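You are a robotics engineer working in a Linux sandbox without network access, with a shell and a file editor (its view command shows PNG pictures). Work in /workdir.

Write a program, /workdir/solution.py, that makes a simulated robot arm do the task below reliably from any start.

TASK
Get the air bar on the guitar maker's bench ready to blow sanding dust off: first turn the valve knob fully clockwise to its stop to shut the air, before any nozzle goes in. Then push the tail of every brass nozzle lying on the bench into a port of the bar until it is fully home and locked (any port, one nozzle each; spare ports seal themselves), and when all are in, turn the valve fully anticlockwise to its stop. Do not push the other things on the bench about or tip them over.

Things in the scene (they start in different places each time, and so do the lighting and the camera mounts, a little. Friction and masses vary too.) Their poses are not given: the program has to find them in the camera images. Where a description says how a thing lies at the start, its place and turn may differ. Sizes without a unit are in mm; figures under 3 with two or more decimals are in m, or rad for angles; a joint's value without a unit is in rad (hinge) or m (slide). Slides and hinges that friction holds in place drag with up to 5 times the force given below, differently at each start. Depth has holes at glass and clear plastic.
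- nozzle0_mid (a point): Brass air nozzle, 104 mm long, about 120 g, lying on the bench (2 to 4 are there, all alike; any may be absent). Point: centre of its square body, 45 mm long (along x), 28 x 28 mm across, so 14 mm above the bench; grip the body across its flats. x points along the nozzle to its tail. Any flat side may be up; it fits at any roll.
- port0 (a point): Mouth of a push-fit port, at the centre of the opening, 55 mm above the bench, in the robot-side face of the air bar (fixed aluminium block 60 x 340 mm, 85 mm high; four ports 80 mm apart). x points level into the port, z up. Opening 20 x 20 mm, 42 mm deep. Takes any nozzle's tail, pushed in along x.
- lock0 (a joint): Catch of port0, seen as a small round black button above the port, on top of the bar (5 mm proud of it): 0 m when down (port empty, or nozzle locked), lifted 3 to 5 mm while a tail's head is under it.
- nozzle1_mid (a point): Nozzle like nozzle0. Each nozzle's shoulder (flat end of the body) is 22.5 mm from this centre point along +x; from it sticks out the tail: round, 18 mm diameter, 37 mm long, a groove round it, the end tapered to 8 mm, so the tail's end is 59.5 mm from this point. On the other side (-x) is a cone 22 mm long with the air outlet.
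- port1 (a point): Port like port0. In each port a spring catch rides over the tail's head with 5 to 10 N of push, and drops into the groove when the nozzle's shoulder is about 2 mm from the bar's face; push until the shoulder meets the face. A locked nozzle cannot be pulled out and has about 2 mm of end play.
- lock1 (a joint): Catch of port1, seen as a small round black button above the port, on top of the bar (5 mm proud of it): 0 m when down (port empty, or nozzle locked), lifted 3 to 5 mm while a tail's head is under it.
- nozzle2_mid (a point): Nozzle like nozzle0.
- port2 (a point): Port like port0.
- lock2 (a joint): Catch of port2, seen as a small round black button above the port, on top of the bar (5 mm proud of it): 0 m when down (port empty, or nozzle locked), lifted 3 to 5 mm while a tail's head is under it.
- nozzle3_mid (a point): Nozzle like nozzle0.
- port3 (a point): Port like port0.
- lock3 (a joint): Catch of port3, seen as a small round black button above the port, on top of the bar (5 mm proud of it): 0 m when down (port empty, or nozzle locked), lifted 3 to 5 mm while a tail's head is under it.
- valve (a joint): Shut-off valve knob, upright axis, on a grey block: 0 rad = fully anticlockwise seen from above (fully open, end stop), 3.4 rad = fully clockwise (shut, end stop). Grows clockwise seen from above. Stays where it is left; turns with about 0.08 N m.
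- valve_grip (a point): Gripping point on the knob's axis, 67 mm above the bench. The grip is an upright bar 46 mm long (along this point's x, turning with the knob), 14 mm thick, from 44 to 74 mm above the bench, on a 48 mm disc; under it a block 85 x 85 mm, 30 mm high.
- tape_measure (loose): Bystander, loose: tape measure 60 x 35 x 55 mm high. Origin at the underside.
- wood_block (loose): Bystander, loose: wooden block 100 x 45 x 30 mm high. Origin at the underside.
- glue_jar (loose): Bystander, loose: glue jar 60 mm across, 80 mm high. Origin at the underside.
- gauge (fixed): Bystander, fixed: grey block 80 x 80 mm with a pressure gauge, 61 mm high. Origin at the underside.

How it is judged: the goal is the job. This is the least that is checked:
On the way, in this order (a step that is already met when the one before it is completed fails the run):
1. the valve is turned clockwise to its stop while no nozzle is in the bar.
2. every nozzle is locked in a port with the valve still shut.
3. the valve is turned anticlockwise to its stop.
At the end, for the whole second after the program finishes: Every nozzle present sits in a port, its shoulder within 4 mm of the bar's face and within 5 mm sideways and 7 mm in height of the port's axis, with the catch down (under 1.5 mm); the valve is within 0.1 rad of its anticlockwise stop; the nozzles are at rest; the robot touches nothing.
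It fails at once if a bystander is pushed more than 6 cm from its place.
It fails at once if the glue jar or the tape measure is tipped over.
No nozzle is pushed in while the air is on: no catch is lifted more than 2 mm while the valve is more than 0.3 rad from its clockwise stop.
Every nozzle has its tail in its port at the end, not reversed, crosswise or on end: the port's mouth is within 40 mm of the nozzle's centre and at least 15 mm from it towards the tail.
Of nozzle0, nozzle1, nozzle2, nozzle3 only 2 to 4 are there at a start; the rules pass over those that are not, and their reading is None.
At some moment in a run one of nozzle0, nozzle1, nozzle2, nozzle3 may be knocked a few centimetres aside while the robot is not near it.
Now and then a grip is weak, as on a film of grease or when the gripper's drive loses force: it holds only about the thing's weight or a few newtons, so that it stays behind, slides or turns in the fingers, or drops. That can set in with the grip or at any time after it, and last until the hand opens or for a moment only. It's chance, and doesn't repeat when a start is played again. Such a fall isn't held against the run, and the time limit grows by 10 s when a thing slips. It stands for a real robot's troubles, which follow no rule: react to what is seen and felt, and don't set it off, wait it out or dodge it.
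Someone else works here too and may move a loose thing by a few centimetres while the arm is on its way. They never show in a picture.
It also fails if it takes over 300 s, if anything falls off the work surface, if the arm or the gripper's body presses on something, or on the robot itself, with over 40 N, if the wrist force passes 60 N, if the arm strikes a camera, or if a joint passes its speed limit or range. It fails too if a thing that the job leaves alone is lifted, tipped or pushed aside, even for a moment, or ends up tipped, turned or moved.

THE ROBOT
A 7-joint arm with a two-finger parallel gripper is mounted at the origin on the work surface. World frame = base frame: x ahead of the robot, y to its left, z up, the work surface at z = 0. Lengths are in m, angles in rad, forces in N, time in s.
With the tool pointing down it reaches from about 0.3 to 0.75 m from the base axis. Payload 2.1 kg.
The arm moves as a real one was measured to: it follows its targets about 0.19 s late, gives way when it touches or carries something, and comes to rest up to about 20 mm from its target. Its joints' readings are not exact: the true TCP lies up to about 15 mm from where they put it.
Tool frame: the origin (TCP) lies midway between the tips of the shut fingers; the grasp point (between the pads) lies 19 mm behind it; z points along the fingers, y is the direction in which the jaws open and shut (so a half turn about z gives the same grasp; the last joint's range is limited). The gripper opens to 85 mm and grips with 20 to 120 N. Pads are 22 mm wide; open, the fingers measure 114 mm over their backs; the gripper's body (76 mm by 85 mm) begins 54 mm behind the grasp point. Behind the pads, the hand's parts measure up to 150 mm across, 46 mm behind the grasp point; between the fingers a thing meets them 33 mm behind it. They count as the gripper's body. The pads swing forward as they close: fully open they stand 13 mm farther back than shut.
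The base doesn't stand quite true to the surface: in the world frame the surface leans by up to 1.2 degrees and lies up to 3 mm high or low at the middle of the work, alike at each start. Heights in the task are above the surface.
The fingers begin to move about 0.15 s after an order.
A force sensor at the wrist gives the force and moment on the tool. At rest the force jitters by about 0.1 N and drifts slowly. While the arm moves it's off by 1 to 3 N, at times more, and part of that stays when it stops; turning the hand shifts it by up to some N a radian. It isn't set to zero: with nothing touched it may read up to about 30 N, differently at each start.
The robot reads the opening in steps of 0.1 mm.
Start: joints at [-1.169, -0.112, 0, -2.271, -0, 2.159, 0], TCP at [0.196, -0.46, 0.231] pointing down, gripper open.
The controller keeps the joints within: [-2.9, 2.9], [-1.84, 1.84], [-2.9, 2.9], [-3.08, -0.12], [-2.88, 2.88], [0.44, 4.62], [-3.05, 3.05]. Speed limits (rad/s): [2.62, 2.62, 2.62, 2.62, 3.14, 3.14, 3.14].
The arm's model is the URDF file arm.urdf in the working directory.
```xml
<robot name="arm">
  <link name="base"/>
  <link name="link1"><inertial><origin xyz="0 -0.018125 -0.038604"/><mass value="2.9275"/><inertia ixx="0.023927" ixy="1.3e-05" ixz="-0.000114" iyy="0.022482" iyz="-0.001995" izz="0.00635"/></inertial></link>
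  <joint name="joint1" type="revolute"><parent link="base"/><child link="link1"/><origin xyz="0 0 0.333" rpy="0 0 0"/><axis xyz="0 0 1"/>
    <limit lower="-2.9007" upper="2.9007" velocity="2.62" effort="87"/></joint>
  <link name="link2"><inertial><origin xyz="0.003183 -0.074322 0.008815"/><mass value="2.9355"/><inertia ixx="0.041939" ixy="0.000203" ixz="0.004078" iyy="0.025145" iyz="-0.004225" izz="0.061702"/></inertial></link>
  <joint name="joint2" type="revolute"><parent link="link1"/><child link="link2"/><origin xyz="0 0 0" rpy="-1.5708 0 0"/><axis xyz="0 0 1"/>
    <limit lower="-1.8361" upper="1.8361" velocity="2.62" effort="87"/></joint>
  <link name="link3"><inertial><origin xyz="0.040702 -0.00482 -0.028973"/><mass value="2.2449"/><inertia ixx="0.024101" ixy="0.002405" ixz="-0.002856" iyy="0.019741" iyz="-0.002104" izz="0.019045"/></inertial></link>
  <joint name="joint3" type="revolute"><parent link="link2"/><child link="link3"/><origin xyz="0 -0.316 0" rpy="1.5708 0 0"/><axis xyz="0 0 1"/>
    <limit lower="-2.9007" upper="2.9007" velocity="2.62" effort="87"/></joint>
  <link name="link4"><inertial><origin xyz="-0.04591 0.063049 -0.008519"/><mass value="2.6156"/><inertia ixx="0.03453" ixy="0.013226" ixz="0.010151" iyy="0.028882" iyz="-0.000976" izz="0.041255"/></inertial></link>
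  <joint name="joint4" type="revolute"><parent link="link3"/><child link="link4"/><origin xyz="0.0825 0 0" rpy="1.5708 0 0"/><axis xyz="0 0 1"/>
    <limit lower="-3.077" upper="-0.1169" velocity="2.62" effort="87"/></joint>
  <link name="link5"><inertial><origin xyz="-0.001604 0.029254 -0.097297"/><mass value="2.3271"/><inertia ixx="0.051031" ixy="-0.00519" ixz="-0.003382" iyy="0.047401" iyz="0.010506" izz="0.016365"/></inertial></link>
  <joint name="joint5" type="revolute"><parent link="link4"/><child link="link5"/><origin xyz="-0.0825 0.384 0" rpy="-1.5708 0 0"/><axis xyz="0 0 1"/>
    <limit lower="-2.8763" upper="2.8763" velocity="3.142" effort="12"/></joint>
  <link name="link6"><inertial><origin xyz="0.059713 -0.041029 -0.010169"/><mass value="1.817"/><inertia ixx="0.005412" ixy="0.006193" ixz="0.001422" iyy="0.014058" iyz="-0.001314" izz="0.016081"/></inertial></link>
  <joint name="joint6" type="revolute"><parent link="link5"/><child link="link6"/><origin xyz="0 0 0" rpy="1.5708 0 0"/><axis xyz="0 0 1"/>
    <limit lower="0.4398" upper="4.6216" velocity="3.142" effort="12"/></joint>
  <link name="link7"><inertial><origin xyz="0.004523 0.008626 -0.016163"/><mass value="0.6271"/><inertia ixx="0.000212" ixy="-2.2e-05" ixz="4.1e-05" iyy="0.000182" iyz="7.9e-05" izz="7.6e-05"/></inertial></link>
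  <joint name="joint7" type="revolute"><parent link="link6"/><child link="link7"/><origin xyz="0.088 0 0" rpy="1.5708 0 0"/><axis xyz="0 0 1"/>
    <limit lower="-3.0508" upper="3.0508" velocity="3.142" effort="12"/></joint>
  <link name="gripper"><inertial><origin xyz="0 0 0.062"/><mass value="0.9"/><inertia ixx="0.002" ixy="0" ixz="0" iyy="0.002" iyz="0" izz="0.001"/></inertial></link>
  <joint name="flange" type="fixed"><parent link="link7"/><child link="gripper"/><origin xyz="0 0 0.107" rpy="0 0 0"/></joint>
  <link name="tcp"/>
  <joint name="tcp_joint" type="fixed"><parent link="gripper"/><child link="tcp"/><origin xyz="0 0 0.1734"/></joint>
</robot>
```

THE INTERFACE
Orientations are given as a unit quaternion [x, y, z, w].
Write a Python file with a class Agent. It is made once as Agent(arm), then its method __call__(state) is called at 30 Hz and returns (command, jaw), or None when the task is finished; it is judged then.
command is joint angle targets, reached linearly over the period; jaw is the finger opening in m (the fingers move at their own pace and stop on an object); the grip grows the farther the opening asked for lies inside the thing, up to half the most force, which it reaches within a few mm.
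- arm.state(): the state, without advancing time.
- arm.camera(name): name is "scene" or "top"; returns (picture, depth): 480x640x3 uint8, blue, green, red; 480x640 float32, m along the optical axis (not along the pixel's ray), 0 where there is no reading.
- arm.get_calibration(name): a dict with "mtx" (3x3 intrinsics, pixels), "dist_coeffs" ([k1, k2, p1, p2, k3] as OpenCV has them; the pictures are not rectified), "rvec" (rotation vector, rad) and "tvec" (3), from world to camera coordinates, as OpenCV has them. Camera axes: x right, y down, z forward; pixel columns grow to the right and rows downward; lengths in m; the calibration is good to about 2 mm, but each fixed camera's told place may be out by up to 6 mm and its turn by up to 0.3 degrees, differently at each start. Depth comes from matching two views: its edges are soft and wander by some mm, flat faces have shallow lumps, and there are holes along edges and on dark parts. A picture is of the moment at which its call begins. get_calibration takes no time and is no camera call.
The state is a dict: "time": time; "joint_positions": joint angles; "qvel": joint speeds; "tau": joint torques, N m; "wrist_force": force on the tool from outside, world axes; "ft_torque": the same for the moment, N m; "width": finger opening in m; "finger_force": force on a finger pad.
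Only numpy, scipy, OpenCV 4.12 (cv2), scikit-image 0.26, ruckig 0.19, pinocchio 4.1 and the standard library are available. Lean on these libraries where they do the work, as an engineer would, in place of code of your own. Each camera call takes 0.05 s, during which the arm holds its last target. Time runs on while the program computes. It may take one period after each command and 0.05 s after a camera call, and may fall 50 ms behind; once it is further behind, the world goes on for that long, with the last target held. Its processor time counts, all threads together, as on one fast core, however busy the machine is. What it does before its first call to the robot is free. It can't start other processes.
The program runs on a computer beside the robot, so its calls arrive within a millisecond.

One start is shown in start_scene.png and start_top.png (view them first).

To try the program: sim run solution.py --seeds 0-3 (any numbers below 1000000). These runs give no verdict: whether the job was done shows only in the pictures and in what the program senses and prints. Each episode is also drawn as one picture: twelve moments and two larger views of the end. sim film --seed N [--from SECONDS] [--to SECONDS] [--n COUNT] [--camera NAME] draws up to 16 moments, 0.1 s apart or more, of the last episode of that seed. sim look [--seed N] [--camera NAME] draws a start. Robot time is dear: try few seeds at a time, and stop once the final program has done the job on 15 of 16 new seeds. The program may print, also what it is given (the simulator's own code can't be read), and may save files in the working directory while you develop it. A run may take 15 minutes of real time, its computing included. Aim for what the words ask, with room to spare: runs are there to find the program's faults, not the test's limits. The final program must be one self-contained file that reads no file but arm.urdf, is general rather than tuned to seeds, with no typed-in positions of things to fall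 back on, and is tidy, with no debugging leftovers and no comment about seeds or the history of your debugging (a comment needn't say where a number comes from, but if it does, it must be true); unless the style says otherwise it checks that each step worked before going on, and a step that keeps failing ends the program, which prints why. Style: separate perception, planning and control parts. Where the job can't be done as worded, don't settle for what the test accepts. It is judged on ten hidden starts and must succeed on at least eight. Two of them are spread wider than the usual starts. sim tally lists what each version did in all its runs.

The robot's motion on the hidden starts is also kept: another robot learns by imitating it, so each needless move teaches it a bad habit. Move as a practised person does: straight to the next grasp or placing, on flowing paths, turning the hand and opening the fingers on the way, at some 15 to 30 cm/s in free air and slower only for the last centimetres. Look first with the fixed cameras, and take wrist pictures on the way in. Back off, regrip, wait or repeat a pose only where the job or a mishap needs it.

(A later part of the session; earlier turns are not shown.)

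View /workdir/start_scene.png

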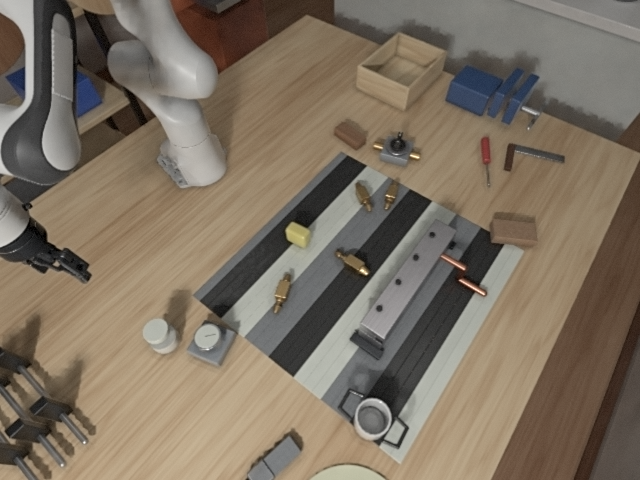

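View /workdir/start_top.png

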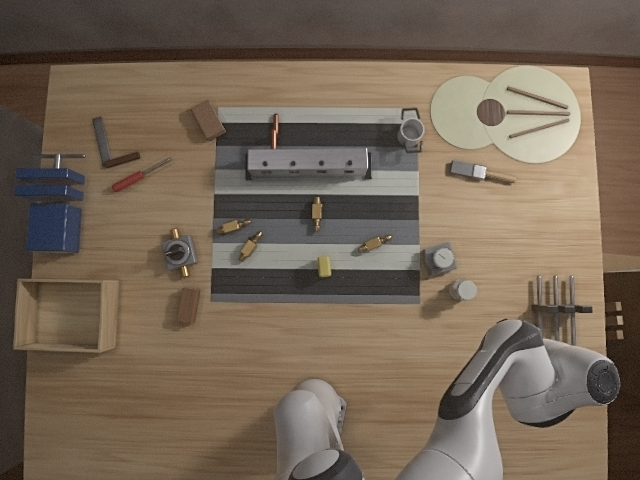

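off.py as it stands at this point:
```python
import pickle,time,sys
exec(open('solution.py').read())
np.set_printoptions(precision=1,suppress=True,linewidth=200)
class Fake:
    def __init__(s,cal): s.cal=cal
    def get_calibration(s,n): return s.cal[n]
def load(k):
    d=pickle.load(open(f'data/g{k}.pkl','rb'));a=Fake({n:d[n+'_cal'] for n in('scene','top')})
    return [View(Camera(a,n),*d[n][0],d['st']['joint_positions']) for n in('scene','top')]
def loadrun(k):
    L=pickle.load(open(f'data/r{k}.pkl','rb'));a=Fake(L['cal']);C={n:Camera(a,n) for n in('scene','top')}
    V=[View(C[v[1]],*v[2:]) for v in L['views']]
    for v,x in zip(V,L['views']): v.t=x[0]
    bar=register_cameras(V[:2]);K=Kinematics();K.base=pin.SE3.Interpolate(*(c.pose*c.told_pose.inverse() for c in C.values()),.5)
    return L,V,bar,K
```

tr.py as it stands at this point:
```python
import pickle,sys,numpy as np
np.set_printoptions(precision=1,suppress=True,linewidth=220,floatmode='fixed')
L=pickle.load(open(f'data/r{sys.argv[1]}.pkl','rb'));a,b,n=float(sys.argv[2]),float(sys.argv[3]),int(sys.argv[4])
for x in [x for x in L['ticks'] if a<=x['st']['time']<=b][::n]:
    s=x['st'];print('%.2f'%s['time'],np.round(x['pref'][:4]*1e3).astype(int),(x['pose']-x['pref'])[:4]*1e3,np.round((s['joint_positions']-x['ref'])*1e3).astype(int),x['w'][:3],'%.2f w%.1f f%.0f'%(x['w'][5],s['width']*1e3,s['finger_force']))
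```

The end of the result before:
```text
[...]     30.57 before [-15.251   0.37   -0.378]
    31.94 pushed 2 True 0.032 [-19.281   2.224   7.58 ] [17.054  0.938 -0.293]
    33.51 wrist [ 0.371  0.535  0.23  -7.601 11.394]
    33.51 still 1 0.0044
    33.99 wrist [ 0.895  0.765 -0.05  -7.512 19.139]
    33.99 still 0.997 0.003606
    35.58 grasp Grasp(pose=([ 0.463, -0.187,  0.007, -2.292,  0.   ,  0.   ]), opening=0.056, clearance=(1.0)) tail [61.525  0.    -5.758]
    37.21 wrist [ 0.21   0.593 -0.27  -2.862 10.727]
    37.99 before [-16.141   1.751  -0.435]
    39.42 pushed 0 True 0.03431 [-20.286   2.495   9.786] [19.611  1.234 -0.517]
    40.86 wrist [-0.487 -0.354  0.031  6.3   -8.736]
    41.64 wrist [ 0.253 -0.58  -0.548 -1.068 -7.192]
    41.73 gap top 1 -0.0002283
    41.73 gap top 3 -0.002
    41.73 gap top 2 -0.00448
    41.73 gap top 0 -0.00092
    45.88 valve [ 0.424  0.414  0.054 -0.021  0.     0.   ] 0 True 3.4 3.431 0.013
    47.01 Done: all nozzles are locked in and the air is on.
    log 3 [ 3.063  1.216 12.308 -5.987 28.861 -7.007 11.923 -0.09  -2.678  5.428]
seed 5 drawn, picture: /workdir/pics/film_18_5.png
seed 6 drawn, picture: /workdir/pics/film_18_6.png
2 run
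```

```bash
cd /workdir; cat > wf.py <<'E'
from off import *
import off
H=np.arange(.125,.346,.01);prof=WRIST_RADII.copy();cap=np.array([.3568,-.19]);runs=[]
for k in (1,2,3):
    L,V,bar,K=loadrun(k);F=np.array([t['st']['finger_force'] for t in L['ticks']]);T=np.array([t['st']['time'] for t in L['ticks']]);vs=[]
    for v in V[2:]:
        if v.camera.name!='scene' or (k==1 and round(v.t,1) in(13.3,22.0)):continue
        mid=K.tool(v.joints,L['est'])[0].act(-.25*UP);P=v.points(v.camera.window(mid,.13)).reshape(-1,3);vs.append((v.joints,P[np.linalg.norm(P-mid,axis=1)<.15].astype(float),v.t))
    e=L['est'].copy();e[9]-=.0055;runs.append([K,vs,e])
def lin(K,e,q,P,gate=.004):
    tool=K.tool(q,e)[0];K.estimate=e;mid=tool.act(-.25*UP);axes=tool.rotation@turn_z(-q[6]);P=P-mid;l=P@axes
    r=np.hypot(l[:,0],l[:,1]);b=np.arctan2(l[:,1],l[:,0]);s=.25-l[:,2];c=r<.024
    side=~c&~((s>.24)&(abs(b)>1.6))&~((abs(s-.2)<.03)&(abs(wrap(b-q[6]-np.pi/4))<1.1))&(s>H[0])&(s<.335)
    m=np.where(c,s-cap[0]-cap[1]*l[:,0],r-np.interp(s,H,prof));fl=np.interp(s,H,np.gradient(prof,H))
    n=np.where(c[:,None],[-cap[1],0,-1.],np.c_[np.cos(b),np.sin(b),fl])@axes.T;u=(c|side)&(abs(m)<gate)
    B=np.c_[np.clip(1-abs(s[u,None]-H)/.01,0,1)*side[u,None],c[u]*l[u,0]]
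    return np.c_[n[u],np.cross(P[u],n[u])[:,:2]],B,m[u],K.sensitivity(q,-.25*UP)
nv=sum(len(r[1]) for r in runs)
for it in range(8):
    N=24+30+5*nv;A=np.zeros((N,N));g=np.zeros(N);j=0
    for i,(K,vs,e) in enumerate(runs):
        for q,P,t in vs:
            S,B,m,Sn=lin(K,e,q,P,.006 if it<3 else .0045);J=np.c_[B,S@Sn,S];ix=np.r_[:24,24+10*i:34+10*i,54+5*j:59+5*j];j+=1
            A[np.ix_(ix,ix)]+=J.T@J/.012**2;g[ix]+=J.T@m/.012**2
    pr=np.r_[[.02]*23,1,np.tile([.012]*4+[.02]*3+[.004]*3,3),np.tile([.001]*3+[.004]*2,nv)];A+=np.diag(pr**-2.);g[24:54]-=np.concatenate([r[2] for r in runs])/pr[24:54]**2
    d=np.linalg.solve(A,g);prof+=d[:23];cap[1]+=d[23]
    for i,r in enumerate(runs):r[2]=r[2]+d[24+10*i:34+10*i]
print(prof*1e3,cap*1e3)
for K,vs,e in runs:
    print(e*1e3)
    for q,P,t in vs:
        S,B,m,Sn=lin(K,e,q,P);print('   %.1f'%t,q[[0,6]],np.linalg.lstsq(S,m,rcond=None)[0]*1e3)
E
python3 wf.py; python3 tr.py 3 26 33 3
```

```text
[33.1 35.5 36.  35.8 36.2 37.8 41.6 42.9 42.6 42.3 42.4 41.7 39.2 39.  41.1 42.8 42.8 42.5 42.  41.3 40.  38.2 36.3] [ 356.8 -187.1]
[ 1.   3.3  8.2 -7.6 29.2 -4.8  1.   1.5 -0.8  7.5]
   1.3 [-0.7  0.2] [-0.   0.5 -0.1  4.7  3.3]
   1.8 [-0.6  0.2] [ 0.4  0.3 -0.6  3.7 -3. ]
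   7.7 [-0.5 -1. ] [ 0.2  0.5  0.1 -5.1 -5. ]
   10.6 [-0.3 -0.4] [-0.3 -0.1  0.6  3.1  7.6]
   11.4 [-0.1  0. ] [-0.3 -0.4  0.8 -1.1 -0.6]
   15.5 [ 0.3 -2.4] [-0.8 -1.   1.  13.7 -8.1]
   19.4 [0.3 0.1] [ 0.2  0.3  0.3  5.3 -1. ]
   20.1 [0.3 0.5] [-0.4  0.2  1.6  8.6 -4.2]
   23.9 [-0.3  1.7] [ 0.3 -0.  -0.3 -2.6  3.4]
   24.4 [-0.5  2.2] [-0.2 -0.6 -0.9 -5.1  2.8]
   27.1 [-0.5  2.4] [-0.1 -0.5 -1.1 -9.8 10.6]
[ 6.5  6.9  4.1 -3.  22.4 -2.8 -1.7 -1.8 -1.  -0.4]
   1.3 [-0.9 -0.2] [-0.6  0.6  0.1  8.4 -5.3]
   1.8 [-0.6 -0.3] [-0.3  0.6  0.3  8.1 -1.7]
   3.1 [-0.3 -0.3] [ 0.2  0.7  0.1  3.1 -4.6]
   4.9 [-0.1 -0. ] [ 0.3 -0.2  0.  -9.   0.5]
   5.4 [0.3 0.4] [  0.3   0.8  -0.3 -10.9   0.5]
   6.7 [0.6 0.6] [ 0.1 -0.   0.5 -7.7 -4.9]
   8.6 [0.6 0.6] [ 0.2  0.3  0.  -5.5 -0.9]
   9.0 [0.6 0.6] [-0.1  0.5 -0.4 -7.3  4.8]
   9.4 [0.7 0.5] [ -0.6  -1.    0.4  13.5 -12.3]
   13.6 [0.6 1.4] [-0.6 -0.7  0.1  8.  -2.8]
   14.1 [0.3 1.1] [ 0.   0.3 -0.3  7.4  3. ]
   16.5 [0.2 0.8] [ 0.3  0.3  0.3 12.6 -5.2]
   20.8 [ 0.4 -1.3] [-0.4 -0.   0.2  1.1 -6.4]
   21.3 [ 0.5 -2.2] [-0.1  0.1  0.  -9.7  5.9]
   25.1 [ 0.2 -0.4] [ 0.5 -0.1  0.1 -1.8 -7. ]
   29.0 [-0.2 -0.8] [ 0.5 -0.7 -0.4 -4.9  1.8]
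   29.5 [-0.4 -1.6] [ 1.1 -0.4 -0.2 10.3 -2.6]
   32.4 [-0.3 -0.8] [ 0.3 -0.7 -0.1 -1.9  5.3]
   36.2 [0.2 0.6] [ 0.2  0.2  0.4 11.1 -8.1]
   37.0 [0.6 1.3] [-1.2 -0.7  0.1 14.8 -3.9]
[ 8.4  3.6  5.6 -8.9 18.1  1.5  2.3  1.  -2.9  2. ]
   1.5 [-0.9 -0.2] [-0.3  1.3  0.9  8.4 -2.2]
   2.0 [-0.6 -0.3] [ 0.7  0.6  0.8 -3.6  1.5]
   3.3 [-0.3 -0.3] [ 1.3  1.   0.9 11.9 12.2]
   5.3 [-0. -0.] [ 0.3 -0.1  1.2 10.2  3.6]
   5.7 [0.4 0.4] [ 0.9  0.1  0.  -8.8 -8.2]
   7.1 [0.6 0.6] [ 1.7  0.8 -1.4  2.2 -7.3]
   9.1 [0.6 0.6] [-0.1  0.8 -0.1 -4.2  1.6]
   9.5 [0.6 0.4] [ 0.3 -0.6 -1.   9.6 -5.3]
   9.9 [ 0.7 -0.1] [-0.4 -1.2 -0.8 12.9  8.5]
   14.4 [ 0.4 -0.6] [-0.8  0.3 -0.4 13.6 -6. ]
   14.8 [ 0.2 -1.6] [-0.4  0.1 -0.4 12.7 -7.8]
   18.1 [ 0.  -0.5] [  0.1  -0.5   0.6  -4.3 -10.8]
   21.0 [0.1 0.1] [  0.1  -0.6  -0.4  -7.5 -19.1]
   21.5 [0.2 0.4] [ -0.9  -1.1   0.1  -1.4 -13.2]
   23.8 [0.4 0.5] [-1.1 -0.8 -0.1  1.7 -5.7]
   26.9 [0.3 0.4] [-0.8 -0.8  0.4  4.  -4.8]
   27.4 [0.2 0.7] [-0.8 -0.7 -0.4 -1.2 -3.4]
   29.8 [0.2 0.8] [0.2 0.1 0.4 3.6 9.2]
   33.5 [0.  0.9] [-0.2 -0.2  0.4 -5.3  4. ]
   34.0 [-0.2  1.5] [ 0.6  0.3 -0.1 -6.7  9. ]
   37.2 [-0.2  0.5] [ 0.3  0.6 -0.   2.2  2.3]
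   40.9 [0.2 0.2] [-0.6 -0.4  0.1  2.4 -6.2]
   41.6 [0.6 0.6] [-0.8 -0.8 -0.6 -1.1  1.8]
26.02 [642 196  51 -37] [ 0.1 -0.1  0.0 -0.9] [ -4  33   3  70   3 -87  -3] [-20.7   1.0   8.6] -0.39 w26.8 f67
26.12 [642 196  51 -37] [-0.6  0.1 -0.2 -2.3] [ -3  31   4  65   3 -82  -1] [-8.9 -2.1  8.0] -0.24 w26.8 f67
26.23 [642 196  51 -37] [ 2.4  1.7 -0.8 -0.3] [-2  8  4 12  1 -2  0] [0.5 0.3 2.6] -0.02 w37.6 f0
26.32 [642 196  52 -37] [ 1.5  1.6 -2.2  0.1] [ -2  -1   4 -14   0  29   1] [-1.7 -0.2  1.2] -0.00 w44.0 f0
26.43 [642 196  59 -37] [ 0.1  0.5 -6.1 -0.6] [ -2   6   3 -11   0  25   1] [-0.2  0.2  0.5] -0.00 w44.0 f0
26.52 [641 196  73 -39] [ 2.1  0.5 -9.8  0.1] [-2 19  2  3 -1 20  0] [ 0.3 -0.0  1.1] -0.02 w44.0 f0
26.62 [637 192  90 -55] [  8.0   4.5 -11.9  15.8] [  1  37   1  26   3  21 -16] [1.1 1.0 2.2] -0.00 w44.0 f0
26.73 [627 182 105 -97] [ 14.3  11.9 -10.6  43.7] [  8  55   1  58   9  12 -42] [1.9 1.0 2.6] -0.00 w44.0 f0
26.82 [ 611  166  113 -163] [19.2 18.5 -6.2 70.0] [ 15  65   1  85  14  -5 -64] [1.5 1.0 4.4] -0.01 w44.0 f0
26.98 [ 582  139  115 -282] [19.9 19.0  0.0 86.0] [ 18  59   1  91  13 -24 -78] [0.2 0.2 2.0] -0.01 w44.0 f0
27.07 [ 565  129  115 -357] [19.1 11.6  1.3 90.6] [ 12  54   1  87  -6 -35 -75] [1.2 0.0 2.3] -0.00 w44.0 f0
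27.18 [ 550  127  115 -427] [17.0  1.4  1.6 72.2] [  3  48   1  80 -34 -45 -45] [ 2.3 -0.3  2.8] -0.01 w44.0 f0
27.27 [ 536  126  115 -495] [15.1 -2.7  1.4 67.6] [ -1  43   1  72 -46 -47 -35] [1.4 0.1 2.9] -0.01 w44.0 f0
27.38 [ 520  119  115 -569] [15.3  4.3  1.2 73.7] [  7  43   0  68 -25 -35 -48] [0.8 0.4 1.8] 0.02 w44.0 f0
27.52 [ 496   98  115 -670] [15.1 15.9  2.0 77.1] [ 21  36   0  52  15  -5 -68] [-1.0  1.1 -0.5] 0.00 w44.0 f0
27.62 [ 486   88  111 -711] [10.3 12.8  5.4 50.9] [ 18  16   0  36  15 -10 -45] [0.5 0.3 0.3] 0.01 w45.4 f0
27.73 [ 482   84  102 -726] [ 2.3  4.2 10.2 15.5] [  8 -13   0  16  -1 -31  -7] [-0.9 -0.4  0.6] 0.01 w55.9 f0
27.82 [ 481   84   86 -728] [-3.3 -1.1 15.1 -1.5] [  1 -37   0   2  -6 -48   7] [-0.1 -0.0  0.8] 0.01 w56.0 f0
27.93 [ 481   84   67 -728] [-3.6 -1.8 18.3 -3.1] [  0 -48   0  -2  -4 -54   5] [ 0.7 -0.8 -0.3] 0.02 w56.0 f0
28.02 [ 481   84   47 -728] [-1.9 -1.1 19.0 -2.9] [  0 -49   0  -2  -2 -51   4] [ 2.0  0.0 -0.5] 0.03 w56.0 f0
28.12 [ 481   84   30 -728] [-1.1 -0.5 16.8 -2.6] [  1 -44   0  -4   0 -42   2] [ 0.5  1.1 -0.5] 0.02 w56.0 f0
28.23 [ 481   84   17 -728] [-1.2 -0.1 12.2 -2.4] [  1 -33   0  -5   2 -30   1] [ 1.2  0.6 -0.9] 0.00 w56.0 f0
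28.32 [ 481   84   10 -728] [-1.1  0.2  6.5 -2.3] [  1 -19   0  -4   3 -16   0] [ 1.8 -0.0 -0.9] 0.02 w56.0 f0
28.43 [ 481   84    8 -728] [-1.0  0.3  1.7 -2.3] [ 1 -6  0 -3  4 -4  0] [ 1.2  0.9 -1.1] 0.02 w56.0 f0
28.52 [ 481   84    7 -728] [-1.5  0.3 -0.4 -2.1] [ 1 -1  0 -3  4  1  0] [ 0.7  0.5 -0.5] 0.02 w56.0 f0
28.62 [ 481   84    7 -728] [-1.3  0.3 -0.4 -1.6] [ 1 -1  0 -3  3  1  0] [ 0.7  0.0 -0.5] 0.02 w56.0 f0
28.73 [ 481   84    7 -728] [-0.4  0.5  0.1 -1.6] [ 1 -1  0 -1  3  1  0] [ 0.7  0.4 -0.6] 0.02 w54.6 f0
28.82 [ 481   84    7 -728] [-0.2  0.5  0.2 -1.6] [ 1 -1  0 -1  3  1  0] [ 0.8  0.1 -0.7] 0.03 w40.2 f0
28.93 [ 481   84    7 -728] [ 0.1  0.5  0.6 -1.5] [ 1 -2  0 -1  3  0  0] [-0.0  0.4 -1.4] 0.03 w27.0 f60
29.02 [ 481   84    7 -728] [ 0.5  0.6  0.8 -1.4] [ 1 -2  0 -1  3  1  0] [ 0.9  0.9 -1.5] 0.03 w27.0 f60
29.12 [ 481   84   11 -728] [ 0.5  0.6 -3.0 -1.4] [ 1  8  0  1  2 10  0] [ 0.7  0.3 -1.8] 0.03 w27.0 f60
29.23 [ 481   84   22 -728] [  1.2   0.7 -10.8  -1.4] [ 1 30  0  4  0 30  2] [ 1.0  0.2 -2.4] 0.02 w27.0 f60
29.32 [ 481   84   39 -728] [  2.1   0.6 -18.7  -1.5] [ 0 51  0  7 -2 49  3] [ 1.0  0.8 -3.5] 0.01 w27.0 f60
29.43 [ 482   84   60 -728] [  2.6   0.3 -23.2  -1.8] [ 0 61  0  6 -4 59  5] [ 1.3  0.9 -1.4] 0.02 w27.0 f60
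29.52 [ 484   85   82 -711] [ -0.1  -1.0 -22.7 -18.3] [-1 52  0 -7 -6 60 22] [ 1.1  0.8 -0.3] 0.02 w27.0 f60
29.62 [ 494   88   99 -644] [ -8.8  -4.5 -18.0 -67.3] [ -4  16   0 -38  -7  55  69] [ 0.2 -0.3 -1.4] 0.02 w27.0 f60
29.73 [ 512   94  110 -519] [ -18.9   -8.9  -10.5 -128.5] [ -9 -27   0 -72  -7  41 126] [-1.7  0.0 -0.9] 0.02 w27.0 f60
29.88 [ 547  105  114 -273] [ -25.9  -10.9   -1.2 -171.0] [ -9 -64   0 -94  -6  24 167] [-0.1  0.8 -0.5] 0.00 w27.0 f60
29.98 [ 566  112  110 -139] [ -23.1   -8.6    2.6 -175.2] [ -6 -63   0 -84  -4  15 172] [ 0.8  0.0 -0.3] -0.03 w27.0 f60
30.07 [577 115  98 -61] [-14.4  -4.6   8.3 -87.9] [ -1 -51   0 -52  -3  -2  88] [-0.3  0.7 -2.0] -0.00 w27.0 f60
30.18 [581 116  82 -37] [ -5.3  -1.7  14.2 -13.7] [  0 -37   0 -13  -2 -27  15] [ 0.0  0.8 -1.6] -0.00 w27.0 f60
30.27 [581 117  66 -36] [-1.0 -0.8 15.1  8.1] [  0 -29  -1   3  -1 -35  -8] [ 0.5  0.1 -0.0] -0.00 w27.0 f60
30.38 [581 117  55 -36] [-0.1 -0.3 10.9  5.6] [  1 -20  -1   3   0 -26  -6] [-1.7 -0.9 -1.7] 0.00 w27.0 f60
30.48 [581 117  50 -36] [0.6 0.0 4.5 3.5] [  1  -7  -1   3   0 -11  -4] [-1.0 -0.7 -2.0] -0.01 w27.0 f60
30.57 [581 117  49 -36] [ 0.8  0.1 -0.4  3.6] [ 1  3 -1  3  0 -1 -4] [-0.0  0.4  0.0] 0.01 w27.0 f60
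30.68 [583 116  49 -36] [-2.1  0.2 -1.0  3.6] [ 2 -2 -1 -7  0  4 -3] [-0.3  0.3  1.1] -0.01 w27.0 f60
30.77 [589 116  49 -36] [-6.1  0.6 -0.2  3.3] [  4 -14  -1 -25   0  12  -1] [-0.4  0.1  0.7] -0.02 w27.0 f60
30.88 [595 116  49 -36] [-7.2  0.6  1.2  1.3] [  4 -20  -1 -30   1  12   2] [-0.0 -0.2  0.9] -0.01 w27.0 f60
30.98 [601 116  49 -36] [-6.3  0.1  1.9 -2.3] [  3 -19  -1 -27   1  10   4] [0.4 0.1 0.9] -0.00 w27.0 f60
31.07 [607 116  49 -36] [-5.2 -0.6  1.3 -5.4] [  1 -16  -1 -24   1   9   6] [-0.2 -0.2  1.0] -0.00 w27.0 f60
31.18 [613 115  49 -36] [-6.3  0.2 -0.4 -0.8] [  2 -13   0 -23   1   8   2] [-0.9  1.7  0.7] 0.06 w27.0 f60
31.27 [619 115  49 -36] [-5.7  1.3 -0.5 -1.1] [  3 -13   0 -24   1  12   4] [0.5 0.5 0.6] -0.01 w27.0 f60
31.38 [625 115  49 -36] [-7.8  1.0 -0.8 -2.6] [  3 -14   0 -26   1   6   5] [-7.4  1.9  8.9] 0.03 w27.0 f61
31.48 [631 115  50 -36] [-13.5   1.0  -0.3  -0.4] [  5 -22   0 -34   1  -7   5] [-7.8  1.2  3.6] -0.02 w27.0 f60
31.57 [637 115  50 -36] [-17.4   1.1  -0.2  -0.1] [  6 -29   0 -44   1 -10   6] [-8.7  0.6  3.0] -0.04 w27.0 f60
31.68 [643 114  50 -36] [-16.9   1.1  -0.3  -0.5] [  6 -30   0 -49   1  -2   6] [-5.5  2.1  0.3] -0.03 w27.0 f59
31.77 [649 114  50 -36] [-15.3   1.2  -1.3  -0.8] [  5 -25   1 -43   2  -1   5] [-15.4   2.8  14.5] -0.20 w27.0 f62
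31.88 [655 114  51 -36] [-21.6   1.3  -0.8  -0.7] [  6 -32   1 -49   2 -20   7] [-12.9   2.5   3.0] -0.19 w27.0 f60
31.98 [633 116  51 -37] [ 0.5 -0.1 -0.3 -0.0] [ -2  31   1  64   2 -81  -2] [-22.4   1.9  11.0] -0.33 w27.0 f61
32.08 [629 116  53 -37] [ 3.9 -0.1 -2.2  0.5] [ -3  39   2  72   2 -76  -4] [-6.3 -0.8  6.7] -0.18 w27.0 f61
32.17 [623 116  53 -37] [ 9.8  0.3 -3.2  1.5] [-4 29  2 40  2 -9 -6] [0.6 0.7 0.7] 0.00 w27.0 f60
32.27 [632 117  50 -36] [0.0 0.0 0.0 0.0] [ -2 -17   1 -39   2  53  -2] [13.6  0.2 -9.8] 0.05 w26.9 f60
32.38 [632 117  50 -36] [ 0.3  0.0 -0.6 -0.6] [ -2 -18   1 -45   2  64  -2] [ 8.9  0.2 -5.8] 0.01 w26.9 f60
32.48 [632 117  50 -36] [-0.2 -0.3 -0.1 -0.7] [ -2  -5   1 -12   2  15  -2] [0.9 0.6 1.7] -0.01 w32.8 f0
32.58 [632 117  50 -36] [ 0.8 -0.3  1.4 -0.9] [ -2   4   1  14   2 -19  -2] [1.1 0.4 1.7] 0.00 w43.9 f0
32.67 [632 117  55 -36] [ 2.4  0.1 -2.3 -0.9] [-2 13  1 16  2 -8 -1] [0.9 0.2 1.6] -0.00 w44.0 f0
32.77 [632 117  66 -36] [  2.8   0.2 -11.2  -0.4] [-2 26  1 10  1 18 -1] [-0.0  0.3  0.0] -0.00 w44.0 f0
32.88 [630 114  83 -55] [  5.2   2.8 -17.7  18.3] [  1  40   1  12   0  36 -16] [1.2 0.9 0.6] 0.00 w44.0 f0
32.98 [ 625  105   99 -123] [  8.6  10.0 -17.3  69.7] [ 12  51   1  31  -1  27 -57] [0.9 1.7 1.4] 0.01 w44.0 f0
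```

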